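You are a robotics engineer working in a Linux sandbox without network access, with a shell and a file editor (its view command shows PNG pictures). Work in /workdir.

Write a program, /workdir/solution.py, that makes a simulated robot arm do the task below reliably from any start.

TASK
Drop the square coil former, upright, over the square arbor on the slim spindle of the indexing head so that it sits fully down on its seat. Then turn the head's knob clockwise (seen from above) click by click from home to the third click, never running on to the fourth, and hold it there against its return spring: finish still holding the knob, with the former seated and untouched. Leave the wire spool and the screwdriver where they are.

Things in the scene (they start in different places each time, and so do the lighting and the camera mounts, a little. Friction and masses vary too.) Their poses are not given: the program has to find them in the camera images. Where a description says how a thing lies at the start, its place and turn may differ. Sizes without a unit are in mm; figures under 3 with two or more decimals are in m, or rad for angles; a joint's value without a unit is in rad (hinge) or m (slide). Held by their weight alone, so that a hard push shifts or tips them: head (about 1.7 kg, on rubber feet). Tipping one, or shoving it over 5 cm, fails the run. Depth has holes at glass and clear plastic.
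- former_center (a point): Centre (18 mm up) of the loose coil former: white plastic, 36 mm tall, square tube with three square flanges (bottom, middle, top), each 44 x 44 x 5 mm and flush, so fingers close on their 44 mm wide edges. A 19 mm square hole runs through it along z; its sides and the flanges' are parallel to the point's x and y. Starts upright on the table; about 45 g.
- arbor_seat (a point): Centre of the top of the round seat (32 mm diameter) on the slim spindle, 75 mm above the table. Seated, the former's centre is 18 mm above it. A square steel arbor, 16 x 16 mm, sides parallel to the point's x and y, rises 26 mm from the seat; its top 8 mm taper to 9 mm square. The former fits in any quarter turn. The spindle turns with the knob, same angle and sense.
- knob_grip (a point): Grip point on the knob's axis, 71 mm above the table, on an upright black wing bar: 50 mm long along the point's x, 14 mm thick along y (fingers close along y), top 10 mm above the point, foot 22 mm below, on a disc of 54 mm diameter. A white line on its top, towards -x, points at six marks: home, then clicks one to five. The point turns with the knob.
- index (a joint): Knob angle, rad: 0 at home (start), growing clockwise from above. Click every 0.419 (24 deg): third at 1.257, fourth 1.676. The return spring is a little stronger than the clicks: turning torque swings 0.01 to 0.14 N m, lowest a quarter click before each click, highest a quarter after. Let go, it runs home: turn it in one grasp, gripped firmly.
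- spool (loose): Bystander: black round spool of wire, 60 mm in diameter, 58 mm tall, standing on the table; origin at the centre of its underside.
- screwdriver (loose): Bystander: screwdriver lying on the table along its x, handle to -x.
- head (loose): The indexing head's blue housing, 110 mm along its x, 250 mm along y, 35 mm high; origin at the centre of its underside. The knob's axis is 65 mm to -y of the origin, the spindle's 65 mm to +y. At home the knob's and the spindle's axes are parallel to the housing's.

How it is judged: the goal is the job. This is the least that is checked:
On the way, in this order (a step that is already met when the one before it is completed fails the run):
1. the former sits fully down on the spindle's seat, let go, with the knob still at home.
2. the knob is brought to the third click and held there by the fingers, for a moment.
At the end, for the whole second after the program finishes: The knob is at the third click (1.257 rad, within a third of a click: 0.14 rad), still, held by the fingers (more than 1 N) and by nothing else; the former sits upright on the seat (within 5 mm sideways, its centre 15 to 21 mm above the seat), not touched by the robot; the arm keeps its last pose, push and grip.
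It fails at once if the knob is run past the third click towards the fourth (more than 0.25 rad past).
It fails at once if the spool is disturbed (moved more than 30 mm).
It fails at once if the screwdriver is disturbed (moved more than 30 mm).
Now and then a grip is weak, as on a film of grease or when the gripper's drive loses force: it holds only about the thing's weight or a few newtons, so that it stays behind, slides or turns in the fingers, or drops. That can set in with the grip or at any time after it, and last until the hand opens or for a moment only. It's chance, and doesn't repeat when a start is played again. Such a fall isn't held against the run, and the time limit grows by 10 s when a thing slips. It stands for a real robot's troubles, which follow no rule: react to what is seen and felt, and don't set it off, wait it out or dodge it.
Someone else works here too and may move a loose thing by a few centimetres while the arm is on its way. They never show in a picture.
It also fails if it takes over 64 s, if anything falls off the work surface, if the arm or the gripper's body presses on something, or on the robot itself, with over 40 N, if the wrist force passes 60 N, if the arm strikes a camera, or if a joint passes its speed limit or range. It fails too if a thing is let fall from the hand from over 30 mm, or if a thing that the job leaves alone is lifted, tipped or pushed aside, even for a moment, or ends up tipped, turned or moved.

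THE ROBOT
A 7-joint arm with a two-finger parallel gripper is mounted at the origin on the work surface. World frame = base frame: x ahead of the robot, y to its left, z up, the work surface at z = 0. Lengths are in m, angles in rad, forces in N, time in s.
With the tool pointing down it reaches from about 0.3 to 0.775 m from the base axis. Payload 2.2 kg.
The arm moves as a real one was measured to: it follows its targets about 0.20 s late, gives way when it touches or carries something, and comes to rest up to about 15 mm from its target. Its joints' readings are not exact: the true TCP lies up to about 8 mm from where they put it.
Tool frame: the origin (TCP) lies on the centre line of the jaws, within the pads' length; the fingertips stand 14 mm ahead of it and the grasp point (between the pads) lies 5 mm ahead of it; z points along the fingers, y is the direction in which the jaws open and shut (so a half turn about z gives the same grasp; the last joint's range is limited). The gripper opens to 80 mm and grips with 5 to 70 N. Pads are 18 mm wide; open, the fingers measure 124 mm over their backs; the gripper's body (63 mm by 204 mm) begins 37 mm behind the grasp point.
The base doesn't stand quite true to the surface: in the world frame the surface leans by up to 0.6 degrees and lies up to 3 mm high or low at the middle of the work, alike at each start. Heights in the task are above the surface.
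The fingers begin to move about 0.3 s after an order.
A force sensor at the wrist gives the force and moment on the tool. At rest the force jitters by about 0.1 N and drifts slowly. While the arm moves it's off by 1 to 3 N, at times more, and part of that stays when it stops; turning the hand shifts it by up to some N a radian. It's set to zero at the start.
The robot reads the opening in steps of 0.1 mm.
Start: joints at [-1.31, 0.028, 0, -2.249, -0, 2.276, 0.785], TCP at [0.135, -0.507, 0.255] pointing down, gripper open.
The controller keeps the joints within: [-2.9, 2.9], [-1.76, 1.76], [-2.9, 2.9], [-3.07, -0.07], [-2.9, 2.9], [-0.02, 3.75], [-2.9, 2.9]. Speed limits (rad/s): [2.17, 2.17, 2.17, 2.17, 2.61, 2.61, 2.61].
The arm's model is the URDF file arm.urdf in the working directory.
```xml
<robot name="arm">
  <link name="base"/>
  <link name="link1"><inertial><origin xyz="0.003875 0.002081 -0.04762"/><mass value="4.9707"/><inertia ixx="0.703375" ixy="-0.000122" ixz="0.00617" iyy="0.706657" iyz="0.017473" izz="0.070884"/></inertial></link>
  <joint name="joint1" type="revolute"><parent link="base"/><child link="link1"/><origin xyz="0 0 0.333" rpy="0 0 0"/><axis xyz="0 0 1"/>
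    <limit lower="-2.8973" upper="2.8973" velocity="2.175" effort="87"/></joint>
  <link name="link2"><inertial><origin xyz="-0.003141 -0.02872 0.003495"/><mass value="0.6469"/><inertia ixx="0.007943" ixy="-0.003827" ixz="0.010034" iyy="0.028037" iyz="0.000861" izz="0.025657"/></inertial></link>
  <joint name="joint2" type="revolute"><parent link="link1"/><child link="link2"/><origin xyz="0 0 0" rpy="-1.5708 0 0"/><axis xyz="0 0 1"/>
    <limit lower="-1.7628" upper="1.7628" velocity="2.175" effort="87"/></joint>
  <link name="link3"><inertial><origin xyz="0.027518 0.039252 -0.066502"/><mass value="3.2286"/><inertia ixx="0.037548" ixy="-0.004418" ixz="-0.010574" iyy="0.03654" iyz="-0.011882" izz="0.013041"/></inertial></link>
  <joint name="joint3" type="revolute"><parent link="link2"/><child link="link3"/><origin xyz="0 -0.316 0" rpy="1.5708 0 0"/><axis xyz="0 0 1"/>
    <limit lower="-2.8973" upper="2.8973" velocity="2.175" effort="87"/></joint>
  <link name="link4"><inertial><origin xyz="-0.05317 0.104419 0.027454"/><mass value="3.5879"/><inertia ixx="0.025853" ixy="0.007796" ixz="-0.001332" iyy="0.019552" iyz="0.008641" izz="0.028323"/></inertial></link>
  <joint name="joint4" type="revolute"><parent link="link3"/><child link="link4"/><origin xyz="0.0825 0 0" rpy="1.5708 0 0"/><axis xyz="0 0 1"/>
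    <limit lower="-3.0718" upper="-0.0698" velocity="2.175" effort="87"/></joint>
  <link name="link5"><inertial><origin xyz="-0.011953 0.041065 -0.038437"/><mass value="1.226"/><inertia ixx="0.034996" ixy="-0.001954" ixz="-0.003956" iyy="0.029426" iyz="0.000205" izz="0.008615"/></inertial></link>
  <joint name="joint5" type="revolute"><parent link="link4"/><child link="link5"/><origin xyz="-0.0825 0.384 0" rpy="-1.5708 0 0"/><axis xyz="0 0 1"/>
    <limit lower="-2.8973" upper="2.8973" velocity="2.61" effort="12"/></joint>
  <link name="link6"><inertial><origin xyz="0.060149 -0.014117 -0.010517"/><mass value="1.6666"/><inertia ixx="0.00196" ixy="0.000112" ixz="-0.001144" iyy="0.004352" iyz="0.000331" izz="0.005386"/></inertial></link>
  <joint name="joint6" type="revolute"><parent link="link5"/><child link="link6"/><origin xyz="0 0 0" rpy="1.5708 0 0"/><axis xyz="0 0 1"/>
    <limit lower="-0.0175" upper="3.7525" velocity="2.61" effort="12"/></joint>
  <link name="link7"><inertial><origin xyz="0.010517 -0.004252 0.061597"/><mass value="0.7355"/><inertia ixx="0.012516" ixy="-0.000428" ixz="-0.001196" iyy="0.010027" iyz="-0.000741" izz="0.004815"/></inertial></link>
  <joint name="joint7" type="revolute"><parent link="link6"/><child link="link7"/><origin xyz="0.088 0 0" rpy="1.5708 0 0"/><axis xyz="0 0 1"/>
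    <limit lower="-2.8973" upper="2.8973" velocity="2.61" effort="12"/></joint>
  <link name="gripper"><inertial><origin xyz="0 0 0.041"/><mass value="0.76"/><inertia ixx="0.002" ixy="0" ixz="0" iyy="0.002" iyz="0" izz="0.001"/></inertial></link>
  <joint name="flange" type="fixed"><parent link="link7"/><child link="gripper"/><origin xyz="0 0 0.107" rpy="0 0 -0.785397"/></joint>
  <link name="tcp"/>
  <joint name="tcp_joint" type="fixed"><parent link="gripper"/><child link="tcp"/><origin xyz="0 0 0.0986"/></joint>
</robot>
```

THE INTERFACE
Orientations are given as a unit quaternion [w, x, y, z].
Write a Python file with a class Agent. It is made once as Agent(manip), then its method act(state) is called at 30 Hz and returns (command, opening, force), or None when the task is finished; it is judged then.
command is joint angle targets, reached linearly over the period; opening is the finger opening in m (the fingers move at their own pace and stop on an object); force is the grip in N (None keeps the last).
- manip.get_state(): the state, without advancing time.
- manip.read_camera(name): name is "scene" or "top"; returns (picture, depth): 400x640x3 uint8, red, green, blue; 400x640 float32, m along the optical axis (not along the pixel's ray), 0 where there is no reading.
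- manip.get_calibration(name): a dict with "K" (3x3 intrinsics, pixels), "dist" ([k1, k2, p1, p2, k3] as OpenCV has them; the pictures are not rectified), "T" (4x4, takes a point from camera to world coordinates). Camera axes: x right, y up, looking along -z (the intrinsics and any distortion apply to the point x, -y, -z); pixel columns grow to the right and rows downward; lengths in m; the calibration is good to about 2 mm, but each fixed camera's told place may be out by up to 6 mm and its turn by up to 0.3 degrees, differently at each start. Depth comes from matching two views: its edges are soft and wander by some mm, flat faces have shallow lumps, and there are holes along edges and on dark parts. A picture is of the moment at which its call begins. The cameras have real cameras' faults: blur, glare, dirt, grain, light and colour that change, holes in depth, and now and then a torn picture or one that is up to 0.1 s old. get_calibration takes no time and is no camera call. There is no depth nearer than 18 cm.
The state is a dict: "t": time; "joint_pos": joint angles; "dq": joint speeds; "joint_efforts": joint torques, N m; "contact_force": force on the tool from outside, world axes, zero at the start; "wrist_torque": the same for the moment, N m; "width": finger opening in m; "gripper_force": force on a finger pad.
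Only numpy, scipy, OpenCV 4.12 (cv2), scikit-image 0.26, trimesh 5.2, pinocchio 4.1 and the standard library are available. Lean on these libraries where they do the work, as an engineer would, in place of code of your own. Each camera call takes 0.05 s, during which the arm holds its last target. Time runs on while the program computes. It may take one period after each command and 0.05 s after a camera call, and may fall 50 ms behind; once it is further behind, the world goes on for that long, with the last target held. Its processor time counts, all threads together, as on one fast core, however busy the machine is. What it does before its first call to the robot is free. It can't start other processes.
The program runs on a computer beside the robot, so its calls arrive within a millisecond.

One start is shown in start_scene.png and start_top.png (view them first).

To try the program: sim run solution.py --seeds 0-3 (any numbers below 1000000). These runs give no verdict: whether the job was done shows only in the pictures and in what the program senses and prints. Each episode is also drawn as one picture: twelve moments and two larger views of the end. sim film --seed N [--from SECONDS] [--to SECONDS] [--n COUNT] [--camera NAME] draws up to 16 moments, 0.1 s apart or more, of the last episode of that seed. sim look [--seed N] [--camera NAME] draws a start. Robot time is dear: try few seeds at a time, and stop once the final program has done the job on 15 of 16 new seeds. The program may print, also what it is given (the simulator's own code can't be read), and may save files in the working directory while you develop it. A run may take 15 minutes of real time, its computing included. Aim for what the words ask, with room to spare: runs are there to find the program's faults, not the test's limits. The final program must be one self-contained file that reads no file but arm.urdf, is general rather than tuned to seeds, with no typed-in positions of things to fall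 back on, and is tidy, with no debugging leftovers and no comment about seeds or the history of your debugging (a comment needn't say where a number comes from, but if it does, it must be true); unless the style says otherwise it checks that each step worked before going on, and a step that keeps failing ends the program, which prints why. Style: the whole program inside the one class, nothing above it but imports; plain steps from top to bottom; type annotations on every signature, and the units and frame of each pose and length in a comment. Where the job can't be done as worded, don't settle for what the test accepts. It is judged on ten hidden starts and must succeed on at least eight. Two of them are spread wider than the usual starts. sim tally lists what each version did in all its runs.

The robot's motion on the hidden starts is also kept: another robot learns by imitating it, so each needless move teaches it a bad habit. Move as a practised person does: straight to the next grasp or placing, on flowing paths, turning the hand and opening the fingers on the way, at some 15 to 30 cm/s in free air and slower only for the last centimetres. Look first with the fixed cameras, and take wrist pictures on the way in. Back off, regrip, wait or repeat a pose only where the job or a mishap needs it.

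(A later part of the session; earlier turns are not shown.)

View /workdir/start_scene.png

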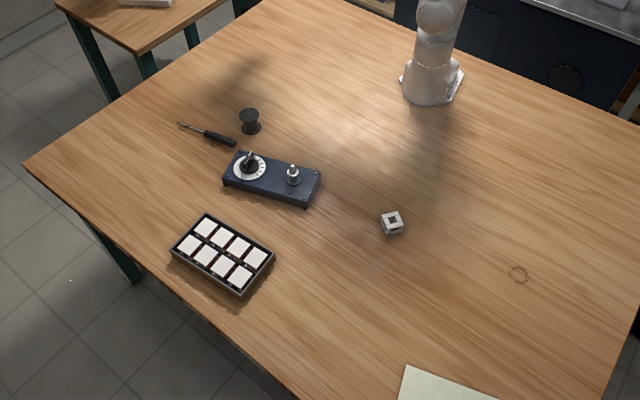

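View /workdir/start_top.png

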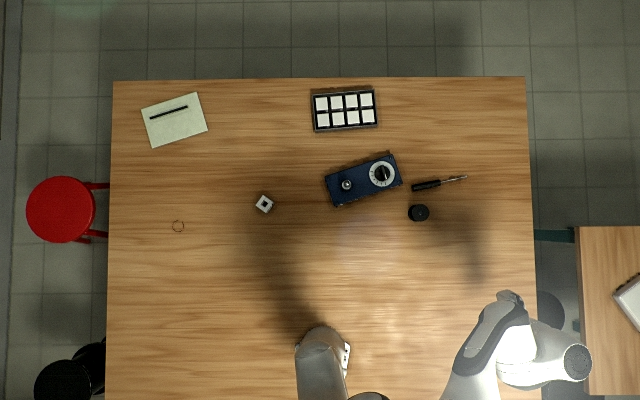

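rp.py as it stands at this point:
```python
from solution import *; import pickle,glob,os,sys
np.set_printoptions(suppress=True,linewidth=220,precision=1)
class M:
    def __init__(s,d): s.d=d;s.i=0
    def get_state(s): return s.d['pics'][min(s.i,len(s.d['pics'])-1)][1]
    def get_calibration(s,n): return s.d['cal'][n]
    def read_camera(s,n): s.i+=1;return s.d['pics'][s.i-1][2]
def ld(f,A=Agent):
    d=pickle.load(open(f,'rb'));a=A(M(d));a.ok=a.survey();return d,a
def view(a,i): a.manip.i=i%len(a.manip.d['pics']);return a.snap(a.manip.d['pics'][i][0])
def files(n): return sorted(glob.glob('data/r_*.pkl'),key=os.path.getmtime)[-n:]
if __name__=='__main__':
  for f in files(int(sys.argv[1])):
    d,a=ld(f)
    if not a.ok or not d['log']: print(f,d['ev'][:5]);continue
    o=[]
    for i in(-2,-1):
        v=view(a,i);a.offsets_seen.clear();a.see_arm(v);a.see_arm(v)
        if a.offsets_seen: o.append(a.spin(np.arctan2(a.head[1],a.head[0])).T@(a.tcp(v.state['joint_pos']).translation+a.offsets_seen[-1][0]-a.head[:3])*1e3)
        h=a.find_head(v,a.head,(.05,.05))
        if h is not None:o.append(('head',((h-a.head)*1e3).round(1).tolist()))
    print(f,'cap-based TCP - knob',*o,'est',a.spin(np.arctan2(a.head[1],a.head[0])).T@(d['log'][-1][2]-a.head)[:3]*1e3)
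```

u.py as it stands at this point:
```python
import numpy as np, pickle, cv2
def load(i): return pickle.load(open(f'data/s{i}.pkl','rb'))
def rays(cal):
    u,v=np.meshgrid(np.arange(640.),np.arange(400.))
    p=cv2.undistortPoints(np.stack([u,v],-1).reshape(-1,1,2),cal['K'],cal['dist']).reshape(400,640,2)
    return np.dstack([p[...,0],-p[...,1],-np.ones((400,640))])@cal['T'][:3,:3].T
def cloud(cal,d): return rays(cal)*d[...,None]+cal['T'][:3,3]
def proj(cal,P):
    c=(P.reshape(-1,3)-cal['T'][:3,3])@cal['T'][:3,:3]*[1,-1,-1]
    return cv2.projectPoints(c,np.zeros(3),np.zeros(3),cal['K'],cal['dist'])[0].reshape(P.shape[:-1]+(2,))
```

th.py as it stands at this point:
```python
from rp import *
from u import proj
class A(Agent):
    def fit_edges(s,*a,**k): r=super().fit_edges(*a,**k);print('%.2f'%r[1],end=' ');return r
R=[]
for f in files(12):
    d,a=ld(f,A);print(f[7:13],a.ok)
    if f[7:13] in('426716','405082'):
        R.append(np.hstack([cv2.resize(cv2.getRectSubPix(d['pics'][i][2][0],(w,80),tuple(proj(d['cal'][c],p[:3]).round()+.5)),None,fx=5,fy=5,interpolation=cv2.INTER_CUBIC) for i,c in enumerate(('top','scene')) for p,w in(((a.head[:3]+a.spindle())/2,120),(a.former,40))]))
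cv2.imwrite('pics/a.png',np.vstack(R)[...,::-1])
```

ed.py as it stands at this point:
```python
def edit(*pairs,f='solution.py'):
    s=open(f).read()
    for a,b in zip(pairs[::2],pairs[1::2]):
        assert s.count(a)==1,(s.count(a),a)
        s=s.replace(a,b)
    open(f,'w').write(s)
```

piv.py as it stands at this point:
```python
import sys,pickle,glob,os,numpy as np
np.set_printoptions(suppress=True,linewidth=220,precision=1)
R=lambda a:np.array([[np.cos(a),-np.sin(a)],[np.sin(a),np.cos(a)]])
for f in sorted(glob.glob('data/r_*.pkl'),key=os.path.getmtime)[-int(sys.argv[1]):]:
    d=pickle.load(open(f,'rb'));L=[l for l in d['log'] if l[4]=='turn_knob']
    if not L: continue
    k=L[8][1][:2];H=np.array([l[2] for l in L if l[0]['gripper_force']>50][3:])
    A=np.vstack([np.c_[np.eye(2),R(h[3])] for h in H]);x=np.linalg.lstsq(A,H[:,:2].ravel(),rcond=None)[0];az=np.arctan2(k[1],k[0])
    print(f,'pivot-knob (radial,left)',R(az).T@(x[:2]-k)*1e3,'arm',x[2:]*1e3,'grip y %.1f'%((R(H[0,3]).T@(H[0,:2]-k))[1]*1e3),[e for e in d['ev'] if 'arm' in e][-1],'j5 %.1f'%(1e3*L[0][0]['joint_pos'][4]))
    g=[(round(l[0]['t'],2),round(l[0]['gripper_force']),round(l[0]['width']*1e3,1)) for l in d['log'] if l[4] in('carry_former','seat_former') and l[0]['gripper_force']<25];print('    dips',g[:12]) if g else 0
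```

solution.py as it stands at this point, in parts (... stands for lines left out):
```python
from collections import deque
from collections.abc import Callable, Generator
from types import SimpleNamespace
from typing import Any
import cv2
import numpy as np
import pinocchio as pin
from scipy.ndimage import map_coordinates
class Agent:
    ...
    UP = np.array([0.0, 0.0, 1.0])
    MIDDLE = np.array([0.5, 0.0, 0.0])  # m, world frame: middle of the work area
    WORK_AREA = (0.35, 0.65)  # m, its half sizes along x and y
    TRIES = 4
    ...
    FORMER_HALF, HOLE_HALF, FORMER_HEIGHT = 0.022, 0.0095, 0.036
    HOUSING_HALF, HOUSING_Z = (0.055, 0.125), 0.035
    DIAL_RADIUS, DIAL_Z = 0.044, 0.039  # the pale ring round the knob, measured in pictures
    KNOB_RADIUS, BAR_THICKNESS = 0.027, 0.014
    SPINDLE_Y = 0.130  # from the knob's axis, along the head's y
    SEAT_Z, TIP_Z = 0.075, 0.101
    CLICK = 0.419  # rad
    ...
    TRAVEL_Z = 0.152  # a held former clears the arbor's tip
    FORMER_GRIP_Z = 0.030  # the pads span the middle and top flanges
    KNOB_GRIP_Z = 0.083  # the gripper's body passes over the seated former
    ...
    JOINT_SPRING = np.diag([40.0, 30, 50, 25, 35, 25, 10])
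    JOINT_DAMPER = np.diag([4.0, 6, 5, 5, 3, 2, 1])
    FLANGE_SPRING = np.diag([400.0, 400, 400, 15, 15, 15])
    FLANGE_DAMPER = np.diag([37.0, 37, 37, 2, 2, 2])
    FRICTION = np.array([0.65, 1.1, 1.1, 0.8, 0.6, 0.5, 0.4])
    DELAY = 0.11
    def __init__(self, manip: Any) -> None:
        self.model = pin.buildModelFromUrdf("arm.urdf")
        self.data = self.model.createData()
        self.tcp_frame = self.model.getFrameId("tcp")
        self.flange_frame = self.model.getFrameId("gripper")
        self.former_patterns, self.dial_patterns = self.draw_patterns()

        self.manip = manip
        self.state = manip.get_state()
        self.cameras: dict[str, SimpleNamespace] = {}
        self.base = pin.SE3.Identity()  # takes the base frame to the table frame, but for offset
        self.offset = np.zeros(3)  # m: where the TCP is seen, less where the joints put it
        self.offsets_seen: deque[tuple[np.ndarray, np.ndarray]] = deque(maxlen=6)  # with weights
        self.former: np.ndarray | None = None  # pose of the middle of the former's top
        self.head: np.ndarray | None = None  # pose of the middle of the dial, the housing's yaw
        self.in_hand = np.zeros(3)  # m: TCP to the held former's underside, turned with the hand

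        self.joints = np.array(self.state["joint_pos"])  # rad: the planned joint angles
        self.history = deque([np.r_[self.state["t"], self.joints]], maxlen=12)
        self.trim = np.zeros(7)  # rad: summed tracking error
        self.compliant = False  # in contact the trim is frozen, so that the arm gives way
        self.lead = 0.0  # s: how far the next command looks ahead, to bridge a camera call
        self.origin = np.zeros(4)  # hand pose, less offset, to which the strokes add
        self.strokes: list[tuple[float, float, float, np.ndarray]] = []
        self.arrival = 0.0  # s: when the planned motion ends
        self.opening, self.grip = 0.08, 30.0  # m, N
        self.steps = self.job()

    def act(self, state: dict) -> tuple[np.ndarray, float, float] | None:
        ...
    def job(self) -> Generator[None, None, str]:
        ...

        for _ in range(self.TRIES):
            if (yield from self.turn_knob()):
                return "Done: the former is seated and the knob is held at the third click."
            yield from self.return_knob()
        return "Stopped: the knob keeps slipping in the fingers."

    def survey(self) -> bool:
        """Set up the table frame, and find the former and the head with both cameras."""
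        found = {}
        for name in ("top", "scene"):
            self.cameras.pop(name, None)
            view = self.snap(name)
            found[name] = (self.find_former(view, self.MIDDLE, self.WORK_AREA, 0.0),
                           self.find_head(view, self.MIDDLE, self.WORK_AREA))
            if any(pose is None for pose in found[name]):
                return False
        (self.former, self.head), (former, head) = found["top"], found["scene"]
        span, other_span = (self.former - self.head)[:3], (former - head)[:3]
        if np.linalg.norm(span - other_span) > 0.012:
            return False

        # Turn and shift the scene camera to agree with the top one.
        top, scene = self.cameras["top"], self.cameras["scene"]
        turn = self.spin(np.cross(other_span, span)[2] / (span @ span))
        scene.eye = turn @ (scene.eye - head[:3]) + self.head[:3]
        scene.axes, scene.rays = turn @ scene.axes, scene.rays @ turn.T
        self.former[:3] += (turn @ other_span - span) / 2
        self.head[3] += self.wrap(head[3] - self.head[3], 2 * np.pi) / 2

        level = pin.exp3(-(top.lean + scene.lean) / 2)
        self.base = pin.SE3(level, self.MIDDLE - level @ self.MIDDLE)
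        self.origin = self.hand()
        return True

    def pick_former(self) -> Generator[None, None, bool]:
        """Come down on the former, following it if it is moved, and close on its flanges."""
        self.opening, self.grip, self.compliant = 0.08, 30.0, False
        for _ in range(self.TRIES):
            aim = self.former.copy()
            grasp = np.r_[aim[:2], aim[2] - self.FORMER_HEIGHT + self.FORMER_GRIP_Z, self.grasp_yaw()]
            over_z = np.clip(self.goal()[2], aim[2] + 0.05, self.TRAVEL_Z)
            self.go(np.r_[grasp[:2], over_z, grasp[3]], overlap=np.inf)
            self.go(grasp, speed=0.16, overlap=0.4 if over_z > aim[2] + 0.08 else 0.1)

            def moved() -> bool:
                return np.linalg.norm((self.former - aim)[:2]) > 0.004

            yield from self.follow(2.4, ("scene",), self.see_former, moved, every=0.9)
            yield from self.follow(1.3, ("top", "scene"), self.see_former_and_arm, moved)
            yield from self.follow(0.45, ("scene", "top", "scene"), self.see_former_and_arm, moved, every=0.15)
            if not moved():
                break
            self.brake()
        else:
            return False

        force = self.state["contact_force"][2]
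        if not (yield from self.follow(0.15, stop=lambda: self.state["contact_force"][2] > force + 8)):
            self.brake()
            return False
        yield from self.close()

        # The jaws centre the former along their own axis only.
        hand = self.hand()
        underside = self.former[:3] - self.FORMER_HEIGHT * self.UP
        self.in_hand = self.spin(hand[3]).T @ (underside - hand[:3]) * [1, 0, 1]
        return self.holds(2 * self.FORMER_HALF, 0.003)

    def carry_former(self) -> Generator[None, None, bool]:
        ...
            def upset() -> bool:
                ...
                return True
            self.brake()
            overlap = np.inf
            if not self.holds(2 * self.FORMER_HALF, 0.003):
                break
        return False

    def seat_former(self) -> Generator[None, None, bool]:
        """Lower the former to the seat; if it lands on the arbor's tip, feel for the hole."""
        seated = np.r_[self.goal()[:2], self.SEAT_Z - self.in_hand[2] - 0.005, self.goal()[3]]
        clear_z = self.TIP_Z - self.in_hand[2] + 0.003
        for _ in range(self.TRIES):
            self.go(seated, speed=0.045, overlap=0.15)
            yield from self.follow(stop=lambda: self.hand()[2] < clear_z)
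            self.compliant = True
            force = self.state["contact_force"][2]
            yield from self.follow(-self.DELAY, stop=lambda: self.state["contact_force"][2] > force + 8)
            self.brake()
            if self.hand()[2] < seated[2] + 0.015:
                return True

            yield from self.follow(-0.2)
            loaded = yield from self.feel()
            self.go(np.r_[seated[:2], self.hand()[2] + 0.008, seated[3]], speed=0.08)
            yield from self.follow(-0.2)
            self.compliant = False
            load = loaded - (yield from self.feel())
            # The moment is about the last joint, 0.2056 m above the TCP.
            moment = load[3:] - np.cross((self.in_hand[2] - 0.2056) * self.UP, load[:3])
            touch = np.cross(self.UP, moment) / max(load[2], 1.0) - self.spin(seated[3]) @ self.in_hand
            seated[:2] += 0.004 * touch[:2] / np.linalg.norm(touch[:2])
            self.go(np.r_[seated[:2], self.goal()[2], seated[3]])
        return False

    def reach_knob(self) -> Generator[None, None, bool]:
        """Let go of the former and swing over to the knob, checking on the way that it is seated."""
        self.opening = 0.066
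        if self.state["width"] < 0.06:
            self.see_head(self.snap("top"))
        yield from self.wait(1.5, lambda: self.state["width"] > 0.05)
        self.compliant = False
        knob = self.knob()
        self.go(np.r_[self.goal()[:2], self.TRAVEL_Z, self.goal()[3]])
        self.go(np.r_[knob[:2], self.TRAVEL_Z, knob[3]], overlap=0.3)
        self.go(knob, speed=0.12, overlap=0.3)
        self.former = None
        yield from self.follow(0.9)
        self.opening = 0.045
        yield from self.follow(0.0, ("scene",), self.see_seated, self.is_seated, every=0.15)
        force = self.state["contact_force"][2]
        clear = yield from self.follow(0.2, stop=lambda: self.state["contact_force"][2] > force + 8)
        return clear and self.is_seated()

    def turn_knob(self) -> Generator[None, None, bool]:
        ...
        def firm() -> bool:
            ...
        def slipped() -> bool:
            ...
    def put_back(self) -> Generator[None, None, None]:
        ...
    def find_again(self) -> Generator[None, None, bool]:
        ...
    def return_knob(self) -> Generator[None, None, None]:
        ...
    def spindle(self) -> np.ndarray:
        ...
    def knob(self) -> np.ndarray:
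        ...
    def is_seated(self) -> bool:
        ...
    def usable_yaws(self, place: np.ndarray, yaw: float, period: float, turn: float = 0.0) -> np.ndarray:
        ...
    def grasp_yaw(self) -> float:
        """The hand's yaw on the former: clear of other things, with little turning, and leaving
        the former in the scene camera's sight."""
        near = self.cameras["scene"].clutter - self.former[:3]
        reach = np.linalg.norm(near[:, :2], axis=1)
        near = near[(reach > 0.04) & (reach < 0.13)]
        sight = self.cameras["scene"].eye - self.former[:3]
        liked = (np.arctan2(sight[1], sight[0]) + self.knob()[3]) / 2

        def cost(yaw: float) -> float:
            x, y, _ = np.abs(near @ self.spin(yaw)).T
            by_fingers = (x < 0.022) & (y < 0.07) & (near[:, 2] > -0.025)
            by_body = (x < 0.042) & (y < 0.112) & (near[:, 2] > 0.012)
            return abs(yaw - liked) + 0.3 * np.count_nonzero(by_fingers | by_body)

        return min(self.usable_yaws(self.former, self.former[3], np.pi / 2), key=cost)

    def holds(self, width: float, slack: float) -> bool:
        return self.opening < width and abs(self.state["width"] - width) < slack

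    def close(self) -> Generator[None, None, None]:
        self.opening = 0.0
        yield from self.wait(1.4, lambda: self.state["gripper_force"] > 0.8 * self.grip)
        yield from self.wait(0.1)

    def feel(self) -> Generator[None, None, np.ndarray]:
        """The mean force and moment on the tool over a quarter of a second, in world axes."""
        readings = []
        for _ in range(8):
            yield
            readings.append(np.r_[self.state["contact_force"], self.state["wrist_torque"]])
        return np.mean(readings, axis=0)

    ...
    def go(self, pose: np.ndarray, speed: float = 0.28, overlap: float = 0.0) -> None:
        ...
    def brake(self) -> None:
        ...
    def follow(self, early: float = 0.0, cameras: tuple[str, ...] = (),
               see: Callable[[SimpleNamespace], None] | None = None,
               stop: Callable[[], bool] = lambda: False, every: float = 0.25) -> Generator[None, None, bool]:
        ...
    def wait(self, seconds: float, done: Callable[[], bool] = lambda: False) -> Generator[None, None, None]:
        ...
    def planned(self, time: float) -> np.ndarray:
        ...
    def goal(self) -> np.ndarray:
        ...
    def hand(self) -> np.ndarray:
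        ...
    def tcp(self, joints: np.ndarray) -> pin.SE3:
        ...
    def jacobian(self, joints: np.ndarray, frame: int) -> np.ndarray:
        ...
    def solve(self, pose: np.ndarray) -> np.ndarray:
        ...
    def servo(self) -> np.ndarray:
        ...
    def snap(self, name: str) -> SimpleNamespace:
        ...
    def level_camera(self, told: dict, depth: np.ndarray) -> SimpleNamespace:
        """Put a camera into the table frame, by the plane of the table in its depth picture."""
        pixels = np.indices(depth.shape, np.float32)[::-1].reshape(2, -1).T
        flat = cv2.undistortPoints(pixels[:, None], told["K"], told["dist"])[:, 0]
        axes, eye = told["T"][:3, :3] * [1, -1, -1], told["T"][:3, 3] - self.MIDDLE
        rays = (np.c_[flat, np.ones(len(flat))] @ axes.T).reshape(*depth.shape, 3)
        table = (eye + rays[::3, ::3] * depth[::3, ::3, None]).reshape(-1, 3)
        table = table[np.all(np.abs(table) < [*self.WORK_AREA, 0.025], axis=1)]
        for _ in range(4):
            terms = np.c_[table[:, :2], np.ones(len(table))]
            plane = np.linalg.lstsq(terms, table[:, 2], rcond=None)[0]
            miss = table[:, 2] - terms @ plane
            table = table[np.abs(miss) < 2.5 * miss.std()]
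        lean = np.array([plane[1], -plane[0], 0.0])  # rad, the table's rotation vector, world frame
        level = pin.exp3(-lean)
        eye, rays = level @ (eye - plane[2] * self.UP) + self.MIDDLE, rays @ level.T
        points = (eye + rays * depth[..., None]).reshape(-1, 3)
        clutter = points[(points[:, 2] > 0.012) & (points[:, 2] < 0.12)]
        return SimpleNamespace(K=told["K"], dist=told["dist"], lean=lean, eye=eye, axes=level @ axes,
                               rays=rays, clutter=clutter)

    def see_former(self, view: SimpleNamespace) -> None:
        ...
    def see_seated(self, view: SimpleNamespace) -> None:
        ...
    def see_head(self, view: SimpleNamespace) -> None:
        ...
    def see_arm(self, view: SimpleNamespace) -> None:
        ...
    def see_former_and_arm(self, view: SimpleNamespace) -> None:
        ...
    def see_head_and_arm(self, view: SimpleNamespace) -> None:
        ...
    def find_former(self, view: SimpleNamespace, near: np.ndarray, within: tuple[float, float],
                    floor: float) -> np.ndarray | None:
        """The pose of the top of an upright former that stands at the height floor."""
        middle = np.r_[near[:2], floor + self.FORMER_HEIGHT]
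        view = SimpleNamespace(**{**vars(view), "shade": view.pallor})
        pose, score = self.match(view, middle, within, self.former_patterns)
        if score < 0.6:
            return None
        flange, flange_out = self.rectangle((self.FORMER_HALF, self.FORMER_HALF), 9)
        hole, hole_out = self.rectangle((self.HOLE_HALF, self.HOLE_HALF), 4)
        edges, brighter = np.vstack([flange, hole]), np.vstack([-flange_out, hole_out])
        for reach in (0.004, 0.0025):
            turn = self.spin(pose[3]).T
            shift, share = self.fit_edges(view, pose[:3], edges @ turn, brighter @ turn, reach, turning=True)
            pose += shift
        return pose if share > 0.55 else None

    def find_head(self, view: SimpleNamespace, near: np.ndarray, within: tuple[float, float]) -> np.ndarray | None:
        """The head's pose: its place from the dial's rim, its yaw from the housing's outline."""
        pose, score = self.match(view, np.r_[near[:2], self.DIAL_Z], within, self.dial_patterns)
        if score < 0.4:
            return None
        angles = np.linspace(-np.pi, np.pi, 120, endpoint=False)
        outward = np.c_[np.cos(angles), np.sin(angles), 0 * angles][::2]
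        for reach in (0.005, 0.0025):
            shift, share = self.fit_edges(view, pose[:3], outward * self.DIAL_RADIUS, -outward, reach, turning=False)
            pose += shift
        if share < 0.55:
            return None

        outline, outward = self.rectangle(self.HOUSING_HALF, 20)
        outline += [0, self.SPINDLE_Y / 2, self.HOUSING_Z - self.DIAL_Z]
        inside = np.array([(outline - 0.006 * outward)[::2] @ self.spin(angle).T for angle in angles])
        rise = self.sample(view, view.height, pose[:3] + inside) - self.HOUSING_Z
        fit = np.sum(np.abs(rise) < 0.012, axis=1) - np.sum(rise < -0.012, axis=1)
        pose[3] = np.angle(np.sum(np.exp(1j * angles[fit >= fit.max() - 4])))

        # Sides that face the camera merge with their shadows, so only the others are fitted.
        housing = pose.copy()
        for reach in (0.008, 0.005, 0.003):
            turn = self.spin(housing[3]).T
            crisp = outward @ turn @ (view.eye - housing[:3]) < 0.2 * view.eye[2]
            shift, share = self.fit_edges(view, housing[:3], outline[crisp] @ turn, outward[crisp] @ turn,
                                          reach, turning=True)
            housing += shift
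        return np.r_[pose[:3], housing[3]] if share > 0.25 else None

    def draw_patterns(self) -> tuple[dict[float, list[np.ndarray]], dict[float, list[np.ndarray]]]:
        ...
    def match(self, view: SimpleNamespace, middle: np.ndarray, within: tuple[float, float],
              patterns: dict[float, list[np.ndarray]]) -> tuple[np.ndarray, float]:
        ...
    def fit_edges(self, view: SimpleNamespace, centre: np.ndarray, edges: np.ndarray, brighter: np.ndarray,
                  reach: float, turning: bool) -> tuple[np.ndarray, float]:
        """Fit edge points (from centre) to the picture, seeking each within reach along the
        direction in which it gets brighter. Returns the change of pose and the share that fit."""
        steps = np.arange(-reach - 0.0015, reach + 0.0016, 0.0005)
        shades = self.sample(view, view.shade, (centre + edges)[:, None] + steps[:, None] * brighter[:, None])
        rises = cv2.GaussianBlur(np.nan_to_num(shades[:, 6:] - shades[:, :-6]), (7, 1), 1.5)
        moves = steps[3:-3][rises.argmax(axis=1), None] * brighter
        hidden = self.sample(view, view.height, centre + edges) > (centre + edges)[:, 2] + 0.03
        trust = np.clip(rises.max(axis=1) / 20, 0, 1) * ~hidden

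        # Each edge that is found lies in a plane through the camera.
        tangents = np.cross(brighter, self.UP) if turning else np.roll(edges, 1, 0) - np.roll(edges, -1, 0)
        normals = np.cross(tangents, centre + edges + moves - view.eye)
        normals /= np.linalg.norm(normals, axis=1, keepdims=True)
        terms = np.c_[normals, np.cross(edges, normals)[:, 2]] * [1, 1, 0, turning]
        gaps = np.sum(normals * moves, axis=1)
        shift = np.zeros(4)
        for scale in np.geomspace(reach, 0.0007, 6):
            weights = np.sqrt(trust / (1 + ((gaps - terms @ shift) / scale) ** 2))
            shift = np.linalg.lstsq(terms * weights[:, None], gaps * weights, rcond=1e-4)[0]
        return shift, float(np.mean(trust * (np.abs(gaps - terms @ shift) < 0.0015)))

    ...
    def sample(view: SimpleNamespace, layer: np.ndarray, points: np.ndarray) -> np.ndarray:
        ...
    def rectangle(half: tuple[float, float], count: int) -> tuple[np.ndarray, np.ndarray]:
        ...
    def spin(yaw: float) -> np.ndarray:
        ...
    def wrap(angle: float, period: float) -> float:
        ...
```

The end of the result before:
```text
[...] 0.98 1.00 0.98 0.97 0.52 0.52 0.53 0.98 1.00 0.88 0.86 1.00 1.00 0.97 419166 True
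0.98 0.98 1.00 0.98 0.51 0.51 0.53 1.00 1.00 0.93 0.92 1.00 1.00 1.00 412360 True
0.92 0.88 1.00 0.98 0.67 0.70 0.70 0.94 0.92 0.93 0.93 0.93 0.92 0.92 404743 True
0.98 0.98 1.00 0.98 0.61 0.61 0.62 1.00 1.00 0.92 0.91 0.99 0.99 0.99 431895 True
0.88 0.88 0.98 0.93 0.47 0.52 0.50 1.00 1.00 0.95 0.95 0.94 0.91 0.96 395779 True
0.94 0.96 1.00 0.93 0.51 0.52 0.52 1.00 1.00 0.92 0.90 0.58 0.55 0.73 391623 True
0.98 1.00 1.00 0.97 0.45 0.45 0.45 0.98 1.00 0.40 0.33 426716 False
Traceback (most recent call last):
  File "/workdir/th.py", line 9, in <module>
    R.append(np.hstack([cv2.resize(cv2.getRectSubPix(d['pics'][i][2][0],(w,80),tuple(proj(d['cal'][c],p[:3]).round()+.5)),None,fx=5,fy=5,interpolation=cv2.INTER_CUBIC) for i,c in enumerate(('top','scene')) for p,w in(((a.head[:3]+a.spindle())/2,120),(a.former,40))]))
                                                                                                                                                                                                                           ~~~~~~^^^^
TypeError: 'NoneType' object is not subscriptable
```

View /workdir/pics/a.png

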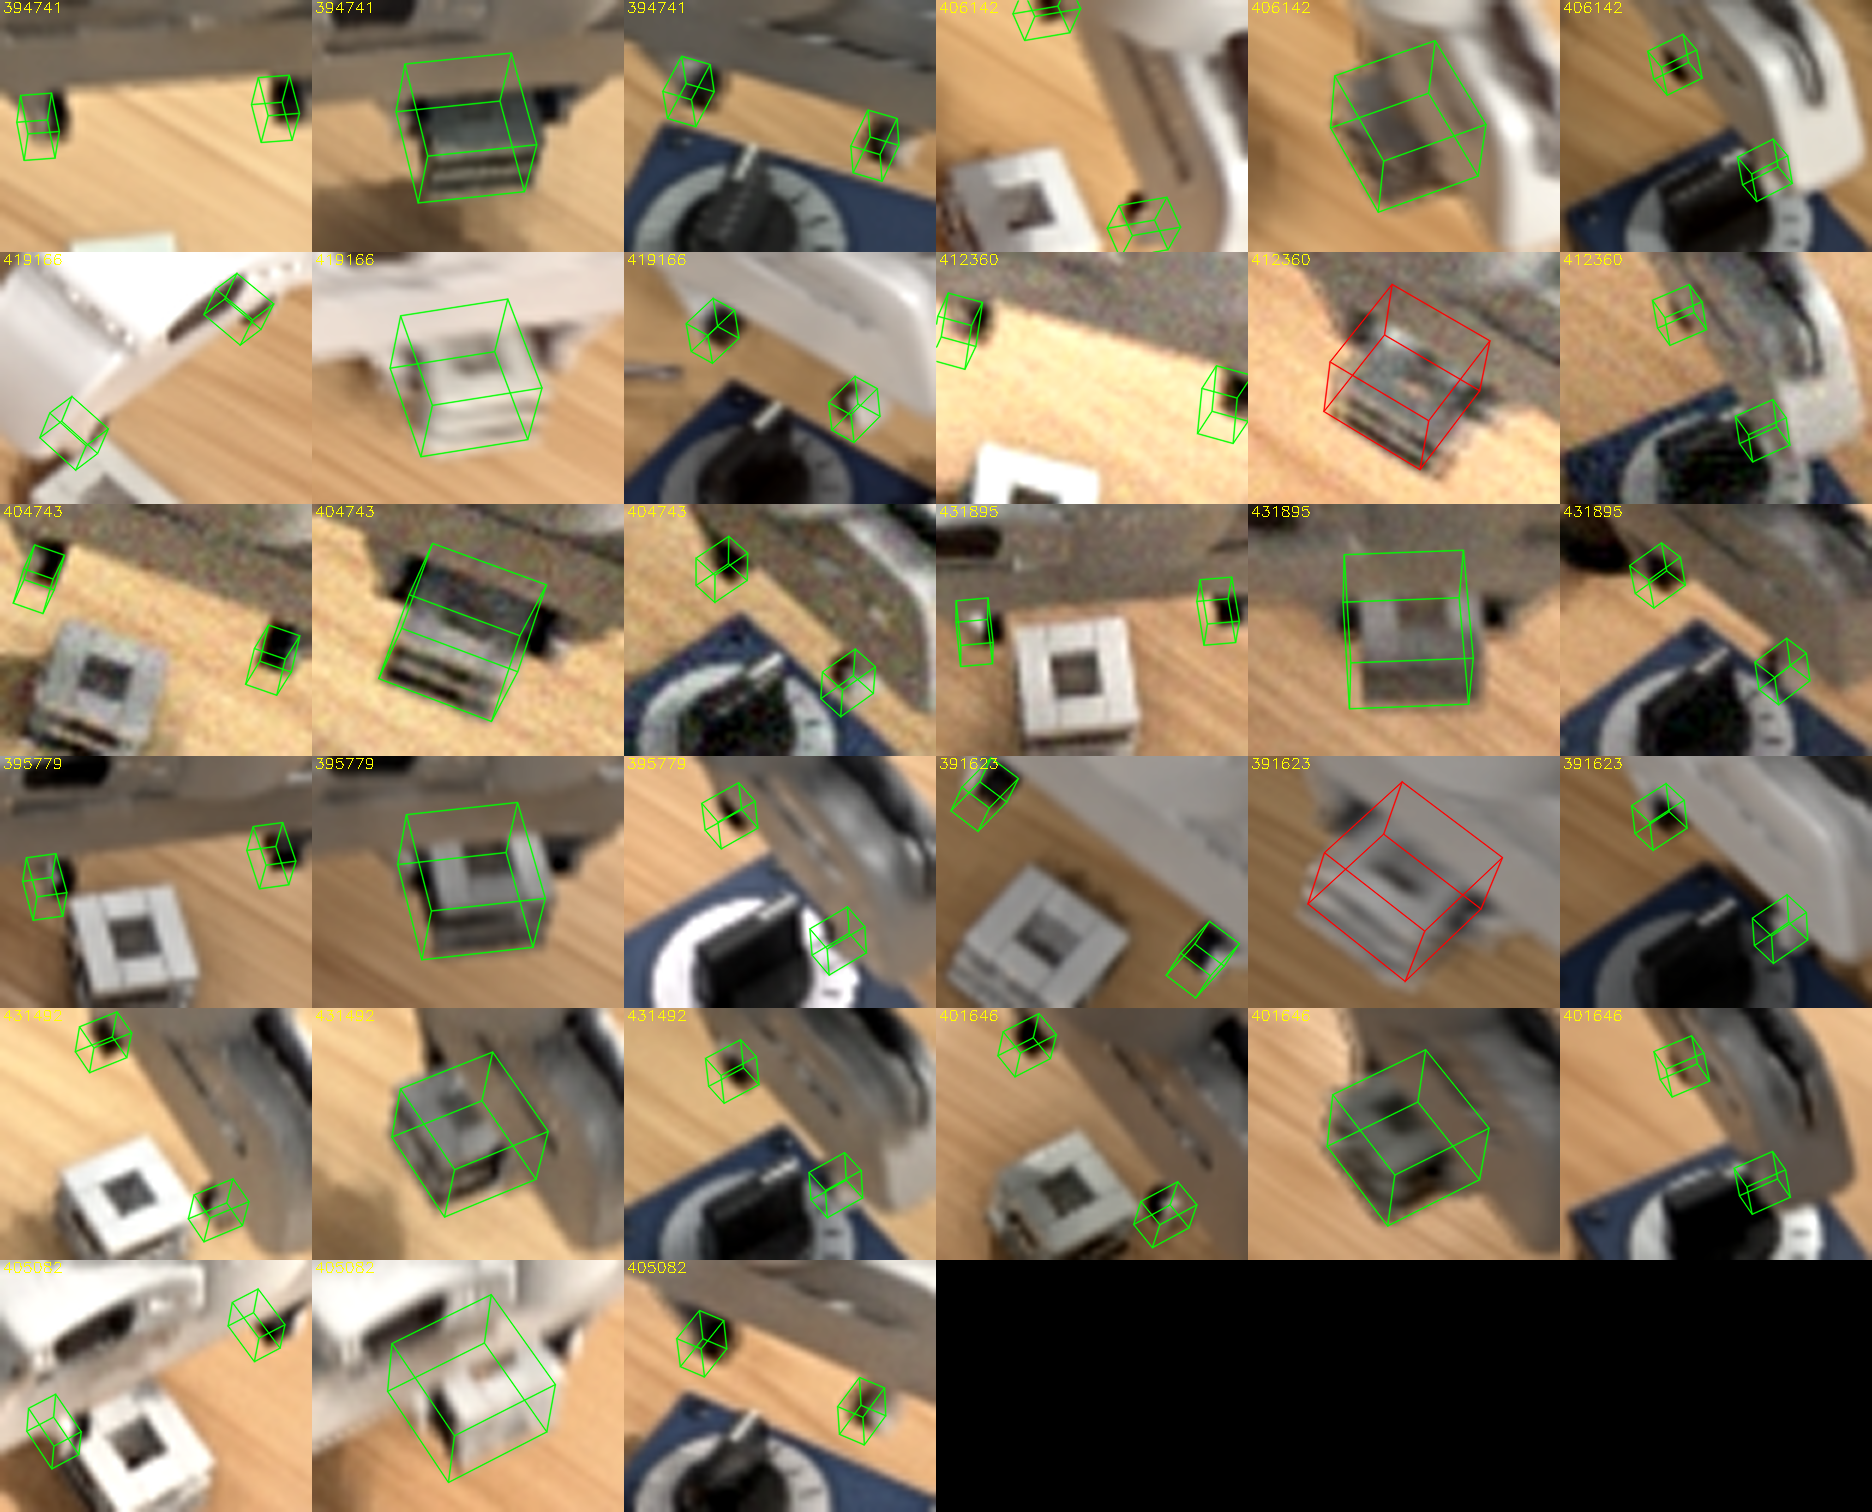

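```bash
cd /workdir; cat > th.py <<'E'
from rp import *
from u import proj
R=[]
for f,h in(('426716',[.565,-.05,.04]),('405082',[.565,-.07,.04])):
    d,a=ld(f'data/r_{f}.pkl');fo=a.find_former(view(a,1),a.MIDDLE,a.WORK_AREA,0)
    R.append(np.hstack([cv2.resize(cv2.getRectSubPix(d['pics'][i][2][0],(w,70),tuple(proj(d['cal'][c],np.array(p[:3])).round()+.5)),None,fx=5,fy=5,interpolation=cv2.INTER_CUBIC) for i,c in enumerate(('top','scene')) for p,w in((h,110),(fo,40))]))
cv2.imwrite('pics/c.png',np.vstack(R)[...,::-1])
E
python th.py
```

View /workdir/pics/c.png

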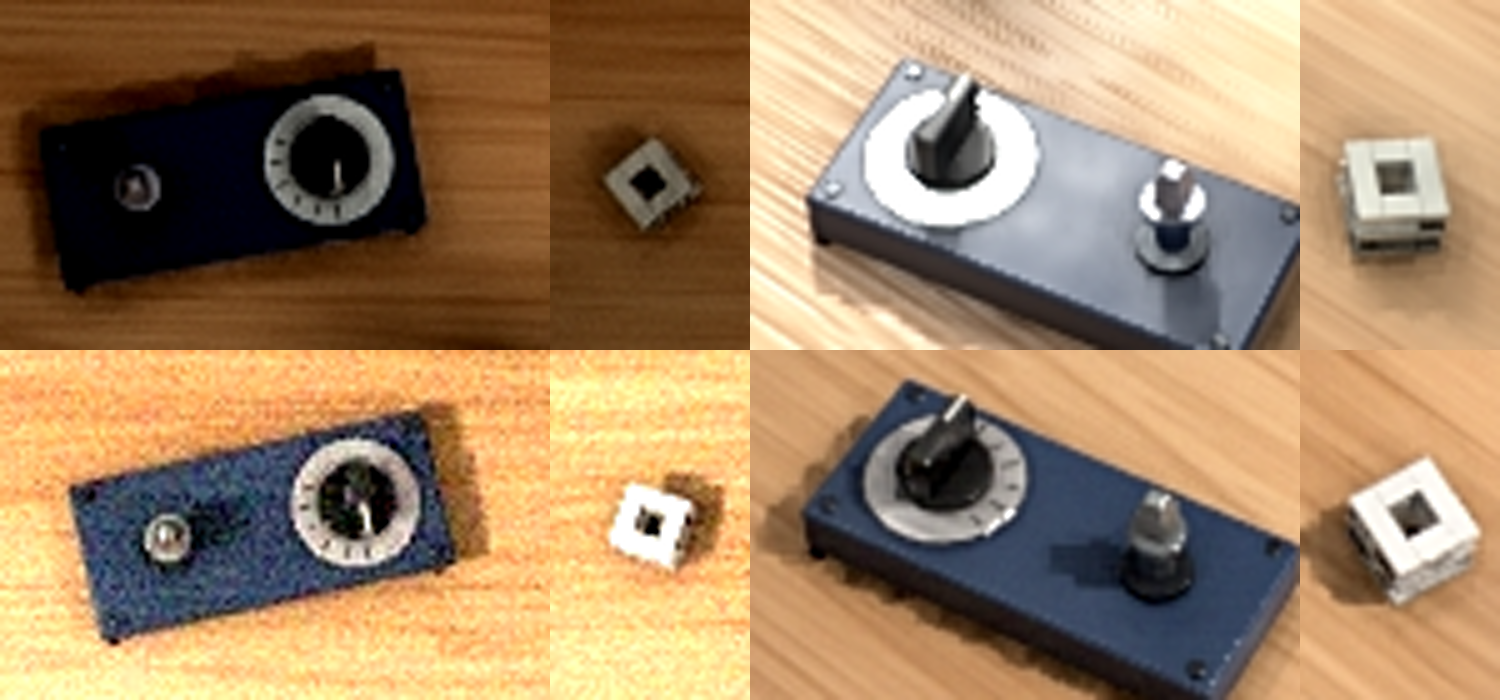

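```bash
cd /workdir; python - <<'E'
from ed import edit
s=open('solution.py').read()
def between(a,b): return s[s.index(a):s.index(b)]
edit(between('    def survey(','    def pick_former('),'''    def survey(self) -> bool:
        """Set up the table frame, and find the head and the former."""
        self.cameras.clear()
        views = [self.snap("top"), self.snap("scene")]
        heads = [self.find_head(view, self.MIDDLE, self.WORK_AREA) for view in views]
        formers = [self.find_former(view, self.MIDDLE, self.WORK_AREA, 0.0) for view in views]
        shared = [(a[:3], b[:3]) for a, b in (heads, formers)
                  if a is not None and b is not None and np.linalg.norm((a - b)[:3]) < 0.03]
        if not shared or any(a is None and b is None for a, b in (heads, formers)):
            return False

        # Turn and shift the scene camera to agree with the top one on what both have found.
        top, scene = self.cameras["top"], self.cameras["scene"]
        span, scene_span = np.subtract(shared[-1], shared[0])
        yaw = np.arctan2(np.cross(scene_span, span)[2], scene_span @ span)
        turn = self.spin(yaw)
        shift = shared[0][0] - turn @ shared[0][1]
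        scene.eye, scene.axes, scene.rays = turn @ scene.eye + shift, turn @ scene.axes, scene.rays @ turn.T
        points = scene.eye + scene.rays * ((views[1].height - scene.eye[2]) / scene.rays[..., 2])[..., None]
        self.clutter = points[(points[..., 2] > 0.012) & (points[..., 2] < 0.12)]

        def merge(from_top: np.ndarray | None, from_scene: np.ndarray | None, period: float) -> np.ndarray:
            if from_scene is None:
                return from_top
            pose = np.r_[turn @ from_scene[:3] + shift, from_scene[3] + yaw]
            gap = np.zeros(4) if from_top is None else from_top - pose
            return pose + np.r_[gap[:3], self.wrap(gap[3], period)] / 2

        self.head, self.former = merge(*heads, 2 * np.pi), merge(*formers, np.pi / 2)
        self.clutter = self.clutter[np.linalg.norm((self.clutter - self.former[:3])[:, :2], axis=1) > 0.045]
        level = pin.exp3(-(top.lean + scene.lean) / 2)
        self.base = pin.SE3(level, self.MIDDLE - level @ self.MIDDLE)
        self.origin = self.hand()
        return len(shared) == sum(a is not None and b is not None for a, b in (heads, formers))

''',
'''        points = (eye + rays * depth[..., None]).reshape(-1, 3)
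        clutter = points[(points[:, 2] > 0.012) & (points[:, 2] < 0.12)]
        return SimpleNamespace(K=told["K"], dist=told["dist"], lean=lean, eye=eye, axes=level @ axes,
                               rays=rays, clutter=clutter)
''','''        return SimpleNamespace(K=told["K"], dist=told["dist"], lean=lean, eye=eye, axes=level @ axes, rays=rays)
''',
'''        self.in_hand = np.zeros(3)''','''        self.clutter = np.zeros((0, 3))  # points on the other things that stand on the table
        self.in_hand = np.zeros(3)''',
'''        near = self.cameras["scene"].clutter - self.former[:3]
        reach = np.linalg.norm(near[:, :2], axis=1)
        near = near[(reach > 0.04) & (reach < 0.13)]
''','''        near = self.clutter - self.former[:3]
''',
'''        terms = np.c_[normals, np.cross(edges, normals)[:, 2]] * [1, 1, 0, turning]
        gaps = np.sum(normals * moves, axis=1)
        shift = np.zeros(4)
        for scale in np.geomspace(reach, 0.0007, 6):
            weights = np.sqrt(trust / (1 + ((gaps - terms @ shift) / scale) ** 2))
            shift = np.linalg.lstsq(terms * weights[:, None], gaps * weights, rcond=1e-4)[0]
        return shift, float''','''        # The unknowns: x, y, yaw, and how far glare has spread the bright side.
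        terms = np.c_[normals[:, :2], turning * np.cross(edges, normals)[:, 2], np.sum(normals * brighter, axis=1)]
        gaps = np.sum(normals * moves, axis=1)
        shift = np.zeros(4)
        for scale in np.geomspace(reach, 0.0007, 6):
            weighted = terms.T * trust / (1 + ((gaps - terms @ shift) / scale) ** 2)
            shift = np.linalg.solve(weighted @ terms + np.diag([1e-3, 1e-3, 1e-6, 1.0]), weighted @ gaps)
        return np.r_[shift[:2], 0, shift[2]], float''',
'(0.004, 0.0025)','(0.004, 0.003)','(0.005, 0.0025)','(0.006, 0.0035)',
'pose if share > 0.55','pose if share > 0.5','if share > 0.25 else','if share > 0.15 else',
'''        force = self.state["contact_force"][2]
        if not (yield from self.follow(0.15, stop=lambda: self.state["contact_force"][2] > force + 8)):
''','''        if not (yield from self.follow(0.15, stop=self.pressed(8.0))):
''',
between('    def seat_former(','    def reach_knob('),'''    def seat_former(self) -> Generator[None, None, bool]:
        """Lower the former to the seat; if it lands on the arbor's tip, feel for the hole."""
        seated = np.r_[self.goal()[:2], self.SEAT_Z - self.in_hand[2] - 0.005, self.goal()[3]]
        on_tip_z = self.TIP_Z - self.in_hand[2]
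        for _ in range(self.TRIES):
            self.go(seated, speed=0.045, overlap=0.15)
            yield from self.follow(stop=lambda: self.hand()[2] < on_tip_z + 0.003)
            self.compliant = True
            yield from self.follow(-self.DELAY, stop=self.pressed(7.0))
            self.brake()
            if self.hand()[2] < on_tip_z - 0.007:
                return True

            loaded = yield from self.feel()
            self.go(np.r_[seated[:2], self.hand()[2] + 0.01, seated[3]], speed=0.08)
            yield from self.follow()
            self.compliant = False
            load = loaded - (yield from self.feel())
            # The moment, about the last joint 0.2056 m above the TCP, tells on which side the tip is.
            moment = load[3:] - np.cross((self.in_hand[2] - 0.2056) * self.UP, load[:3])
            touch = np.cross(self.UP, moment) / max(load[2], 1.0) - self.spin(seated[3]) @ self.in_hand
            seated[:2] += 0.0045 * touch[:2] / np.linalg.norm(touch[:2])
            self.go(np.r_[seated[:2], self.goal()[2], seated[3]])
        return False

''',
'''        force = self.state["contact_force"][2]
        clear = yield from self.follow(0.2, stop=lambda: self.state["contact_force"][2] > force + 8)
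        return clear and self.is_seated()
''','''        return self.is_seated() and (yield from self.follow(0.2, stop=self.pressed(8.0)))
''',
'''self.follow(0.0, ("scene",), self.see_seated, self.is_seated, every=0.15)''','''self.follow(0.6, ("scene",), self.see_seated, self.is_seated, every=0.1)''',
'''        yield from self.follow(0.9)
        self.opening = 0.045''','''        yield from self.follow(1.0)
        self.opening = 0.045''',
'''            force = self.state["contact_force"][2]
            yield from self.follow(stop=lambda: self.state["contact_force"][2] > force + 5)
''','''            yield from self.follow(stop=self.pressed(4.0))
''',
'''    def feel(self)''','''    def pressed(self, limit: float) -> Callable[[], bool]:
        """A test of whether the upward force on the tool has risen by limit N, three readings running."""
        start = self.state["contact_force"][2]
        rises = deque([0.0], maxlen=3)

        def test() -> bool:
            rises.append(self.state["contact_force"][2] - start)
            return min(rises) > limit

        return test

    def feel(self)''')
E
cat > th.py <<'E'
from rp import *
class A(Agent):
    def fit_edges(s,*a,**k):
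        r=super().fit_edges(*a,**k)
        if a[4]<.0036: print('%.2f'%r[1],end=' ')
        return r
for f in files(12):
    d,a=ld(f,A);print(f[7:13],a.ok,a.head*1e3)
E
python th.py; cat solution.py devtail.py > dev.py; sim run dev.py --seeds 8,9,12-17 | grep -v drawn; python piv.py 8; python rp.py 8
```

```text
1.00 0.65 0.94 0.90 0.96 1.00 394741 True [651.6 -45.9  39.  317.2]
0.98 0.63 0.83 1.00 0.98 1.00 406142 True [ 561.2 -249.5   39.  -284.4]
1.00 0.52 0.88 0.97 1.00 1.00 419166 True [ 562.5 -199.7   39.    53.7]
0.98 0.54 0.92 1.00 0.98 1.00 412360 True [ 551.9 -202.9   39.  -339.3]
1.00 0.66 0.92 0.92 1.00 0.98 404743 True [ 528.   -23.1   39.  -154.2]
1.00 0.60 0.93 0.99 0.98 1.00 431895 True [ 567.6 -199.6   39.   -86.6]
1.00 0.55 0.95 0.96 0.88 1.00 395779 True [ 605.6  -25.7   39.  -299.2]
1.00 0.51 0.92 0.74 0.98 1.00 391623 True [ 552.8  -88.5   39.  -189.9]
1.00 0.46 0.90 0.78 1.00 1.00 426716 True [574.  -89.3  39.  197.9]
1.00 0.73 0.90 1.00 1.00 1.00 431492 True [ 539.3 -125.2   39.  -247.5]
1.00 0.88 0.92 0.94 0.87 0.96 401646 True [ 573.4 -221.    39.  -326.7]
1.00 0.67 0.89 0.78 0.79 0.98 405082 True [ 576.6 -127.1   39.   192.2]
seed 8: ran (15.72 s, 0.23 s of it while the program computed)
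  peaks (forces smoothed over 0.04 s; joint_speed as a share of its limit): {'wrist_N': 7.93, 'joint_speed': 0.43}; upsets: ['former was moved 16 mm at 3.2 s']
  printed:
    Done: the former is seated and the knob is held at the third click.
    data/r_426716.pkl | 3.43 FORMER MOVED [ 9.2 13.2  0.  13.1] hand rel [-24.5 -47.4 122.5] | 5.38 pick ok [ -0.1   0.  -29.9] | 7.02 carry ok  | 8.62 seat ok [0.6 0.8 0.1] | 10.92 reach ok  | 14.25 turn ok  | 14.25 end w 13.6 F [-5.4 -1.6  4.3]
seed 9: ran (15.77 s, 0.25 s of it while the program computed)
  peaks (forces smoothed over 0.04 s; joint_speed as a share of its limit): {'wrist_N': 11.46, 'joint_speed': 0.46}; upsets: ['former was moved 22 mm at 3.4 s']
  printed:
    Done: the former is seated and the knob is held at the third click.
    FINAL former-spindle [1.5 0.7] index by former 1.272 by hand 1.257
    data/r_405082.pkl | 3.68 FORMER MOVED [-18.8 -10.3   0.   -5.5] hand rel [-35.6 -46.2 123.4] | 5.60 pick ok [ -0.5   0.  -30.1] | 7.30 carry ok  | 8.67 seat ok [-0.9  0.2  0.6] | 10.97 reach ok  | 14.30 turn ok  | 14.30 end w 13.6 F [-6.6 -1.3  4.2]
seed 12: ran (15.98 s, 0.53 s of it while the program computed)
  peaks (forces smoothed over 0.04 s; joint_speed as a share of its limit): {'wrist_N': 31.88, 'joint_speed': 0.53}
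  printed:
    Stopped: the former could not be seated on the arbor.
    data/r_414366.pkl | 5.77 pick ok [ -0.2   0.  -29.9] | 6.23 carry FAIL  | 9.40 put   | 10.45 find ok  | 10.58 FORMER MOVED [58.  -1.4  0.  -4.7] hand rel [-221.8  268.   115.5] | 11.08 FORMER MOVED [-58.9   0.5   0.   15.2] hand rel [-256.7  244.7  117.2] | 11.17 FORMER MOVED [  0.1 -51.9   0.   -2. ] hand rel [-183.1  230.8  117.6] | 11.53 FORMER MOVED [ 58.8  51.5   0.  -14.8] hand rel [-132.1  229.2  116.4] | 11.53 pick FAIL [ -0.2   0.  -29.9] | 11.98 find ok  | 12.40 FORMER MOVED [59.6 50.4  0.  -4.7] hand rel [-104.   132.3  116.3] | 12.48 FORMER MOVED [-60.4 -51.4   0.   23.4] hand rel [-155.8   72.1  116.4] | 12.57 FORMER MOVED [  0.2 -51.9   0.   -7. ] hand rel [-86.7 112.7 116.7] | 12.65 FORMER MOVED [-0.2 51.8  0.  13.3] hand rel [-79.1 155.4 117. ] | 12.65 pick FAIL [ -0.2   0.  -29.9] | 13.10 find ok  | 13.23 FORMER MOVED [ -1.  -52.8   0.   -2.2] hand rel [-71.9  93.9 115.6] | 13.60 FORMER MOVED [ 1.4 52.9  0.  24.6] hand rel [-64.8 136.4 116.3] | 13.68 FORMER MOVED [ -1.8 -52.9   0.  -27.6] hand rel [-60.6  71.4 116.2] | 14.05 FORMER MOVED [ 59.1  51.5   0.  -16.6] hand rel [-35.3  75.5 116.3] | 14.05 pick FAIL [ -0.2   0.  -29.9] | 14.50 find ok  | 14.50 end w 80.0 F [ 2.7  0.7 -3.8]
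seed 13: ran (16.8 s, 0.22 s of it while the program computed)
  peaks (forces smoothed over 0.04 s; joint_speed as a share of its limit): {'wrist_N': 7.21, 'joint_speed': 0.43}; upsets: ['former was moved 32 mm at 3.5 s']
  printed:
    Done: the former is seated and the knob is held at the third click.
    FINAL former-spindle [1.8 2.1] index by former 1.287 by hand 1.259
    data/r_428992.pkl | 3.57 FORMER MOVED [-19.6 -29.7   0.  -65. ] hand rel [ -78.2 -191.8  136.8] | 5.95 pick ok [ -0.7   0.  -29.8] | 8.12 carry ok  | 9.72 seat ok [ 0.  -1.5 -2.8] | 12.02 reach ok  | 15.35 turn ok  | 15.35 end w 13.6 F [-5.3 -1.2  4.4]
seed 14: ran (15.67 s, 0.22 s of it while the program computed)
  peaks (forces smoothed over 0.04 s; joint_speed as a share of its limit): {'wrist_N': 11.95, 'joint_speed': 0.43}
  printed:
    Done: the former is seated and the knob is held at the third click.
    FINAL former-spindle [ 2.1 -0.2] index by former 1.297 by hand 1.258
    data/r_425909.pkl | 5.08 pick ok [ -0.2   0.  -29.2] | 7.14 carry ok  | 8.54 seat ok [-0.4  0.5  1.5] | 10.88 reach ok  | 14.21 turn ok  | 14.21 end w 13.6 F [-6.4 -1.8  4.2]
seed 15: ran (16.47 s, 0.17 s of it while the program computed)
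  peaks (forces smoothed over 0.04 s; joint_speed as a share of its limit): {'wrist_N': 8.81, 'joint_speed': 0.43}
  printed:
    Done: the former is seated and the knob is held at the third click.
    FINAL former-spindle [ 1.8 -0.8] index by former 1.261 by hand 1.258
    data/r_402131.pkl | 5.70 pick ok [ -0.    0.  -29.7] | 7.83 carry ok  | 9.43 seat ok [ 0.3 -0.7  0.2] | 11.73 reach ok  | 15.07 turn ok  | 15.07 end w 13.6 F [-4.5 -0.6  4. ]
seed 16: ran (15.44 s, 0.31 s of it while the program computed)
  peaks (forces smoothed over 0.04 s; joint_speed as a share of its limit): {'wrist_N': 9.17, 'joint_speed': 0.43}; upsets: ['former was moved 20 mm at 2.7 s']
  printed:
    Done: the former is seated and the knob is held at the third click.
    FINAL former-spindle [ 2.1 -0.2] index by former 1.273 by hand 1.260
    data/r_405639.pkl | 3.02 FORMER MOVED [ 19.6  -3.1   0.  -15.6] hand rel [ -54.  -115.9  135.2] | 5.22 pick ok [  0.1   0.  -29.2] | 6.72 carry ok  | 8.35 seat ok [1.1 1.2 0.6] | 10.65 reach ok  | 13.98 turn ok  | 13.98 end w 13.6 F [-6.4 -2.1  5. ]
seed 17: ran (15.99 s, 0.16 s of it while the program computed)
  peaks (forces smoothed over 0.04 s; joint_speed as a share of its limit): {'wrist_N': 8.89, 'joint_speed': 0.43}
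  printed:
    Done: the former is seated and the knob is held at the third click.
    FINAL former-spindle [ 2.8 -0.3] index by former 1.289 by hand 1.258
    data/r_432806.pkl | 5.39 pick ok [ -0.2   0.  -29.6] | 7.36 carry ok  | 8.96 seat ok [ 1.1 -1.2  0.9] | 11.26 reach ok  | 14.59 turn ok  | 14.59 end w 13.6 F [-7.6 -0.2  4.3]
8 run
data/r_405082.pkl pivot-knob (radial,left) [-1.9 -2.9] arm [2.6 0.4] grip y -1.4 7.17 # arm top [ 6.9 13.2 -0.6] j5 -9.4
data/r_426716.pkl pivot-knob (radial,left) [-1.7 -1.8] arm [2.2 0.4] grip y -0.7 6.88 # arm top [-3.2  2.6 -0.9] j5 -10.0
data/r_428992.pkl pivot-knob (radial,left) [-2.8 -3.2] arm [2.  0.2] grip y -3.1 8.02 # arm top [-1.   7.3 -0.6] j5 -8.2
data/r_425909.pkl pivot-knob (radial,left) [-3.1 -4.8] arm [4.8 0.3] grip y -1.3 7.04 # arm top [-6.1 18.1  1.7] j5 -1.3
data/r_402131.pkl pivot-knob (radial,left) [-2.7 -2.8] arm [1.4 0.2] grip y -2.6 7.70 # arm top [-4.1  6.4  0.5] j5 -5.0
data/r_405639.pkl pivot-knob (radial,left) [-1.6 -0.7] arm [2.3 0.2] grip y -0.4 6.62 # arm top [-6.9 -1.1  1.1] j5 -8.2
data/r_432806.pkl pivot-knob (radial,left) [-1.5 -3.4] arm [2.  0.5] grip y -2.6 7.26 # arm top [-9.7 10.6 -1.5] j5 -3.4
data/r_405082.pkl cap-based TCP - knob [ 2.4 -1.6 44.7] [ 1.8 -2.1 44.9] est [ 0.2 -4.6 44.4]
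data/r_426716.pkl cap-based TCP - knob [ 1.8 -0.2 45.4] [ 1.6 -1.1 45.5] est [ 0.  -3.2 44.4]
data/r_428992.pkl cap-based TCP - knob [-0.3 -0.9 44.6] ('head', [0.3, 0.4, 0.0, 1.3]) [-0.  -0.9 44.9] est [-2.1 -5.1 44.3]
data/r_414366.pkl cap-based TCP - knob [261.3 215.7  86. ] [266.5 216.6  99.2] ('head', [-0.0, 0.1, 0.0, -18.0]) est [250.7 214.1  67. ]
data/r_425909.pkl cap-based TCP - knob [ 4.8 -2.9 42.7] [ 4.5 -3.  42.3] est [ 1.3 -7.  44.5]
data/r_402131.pkl cap-based TCP - knob [ 1.  -1.9 43.2] ('head', [0.5, 1.1, 0.0, 0.9]) [ 0.7 -1.  43.1] est [-2.1 -4.1 44.4]
data/r_405639.pkl cap-based TCP - knob [ 1.3 -0.8 44.1] ('head', [-0.0, 0.1, 0.0, 2.9]) [ 1.2 -1.4 43.7] est [-0.6 -2.7 44. ]
data/r_432806.pkl cap-based TCP - knob [ 1.8 -3.9 43.5] ('head', [0.1, 0.5, 0.0, -5.8]) [ 1.8 -3.1 44. ] est [-0.2 -5.  44.6]
```

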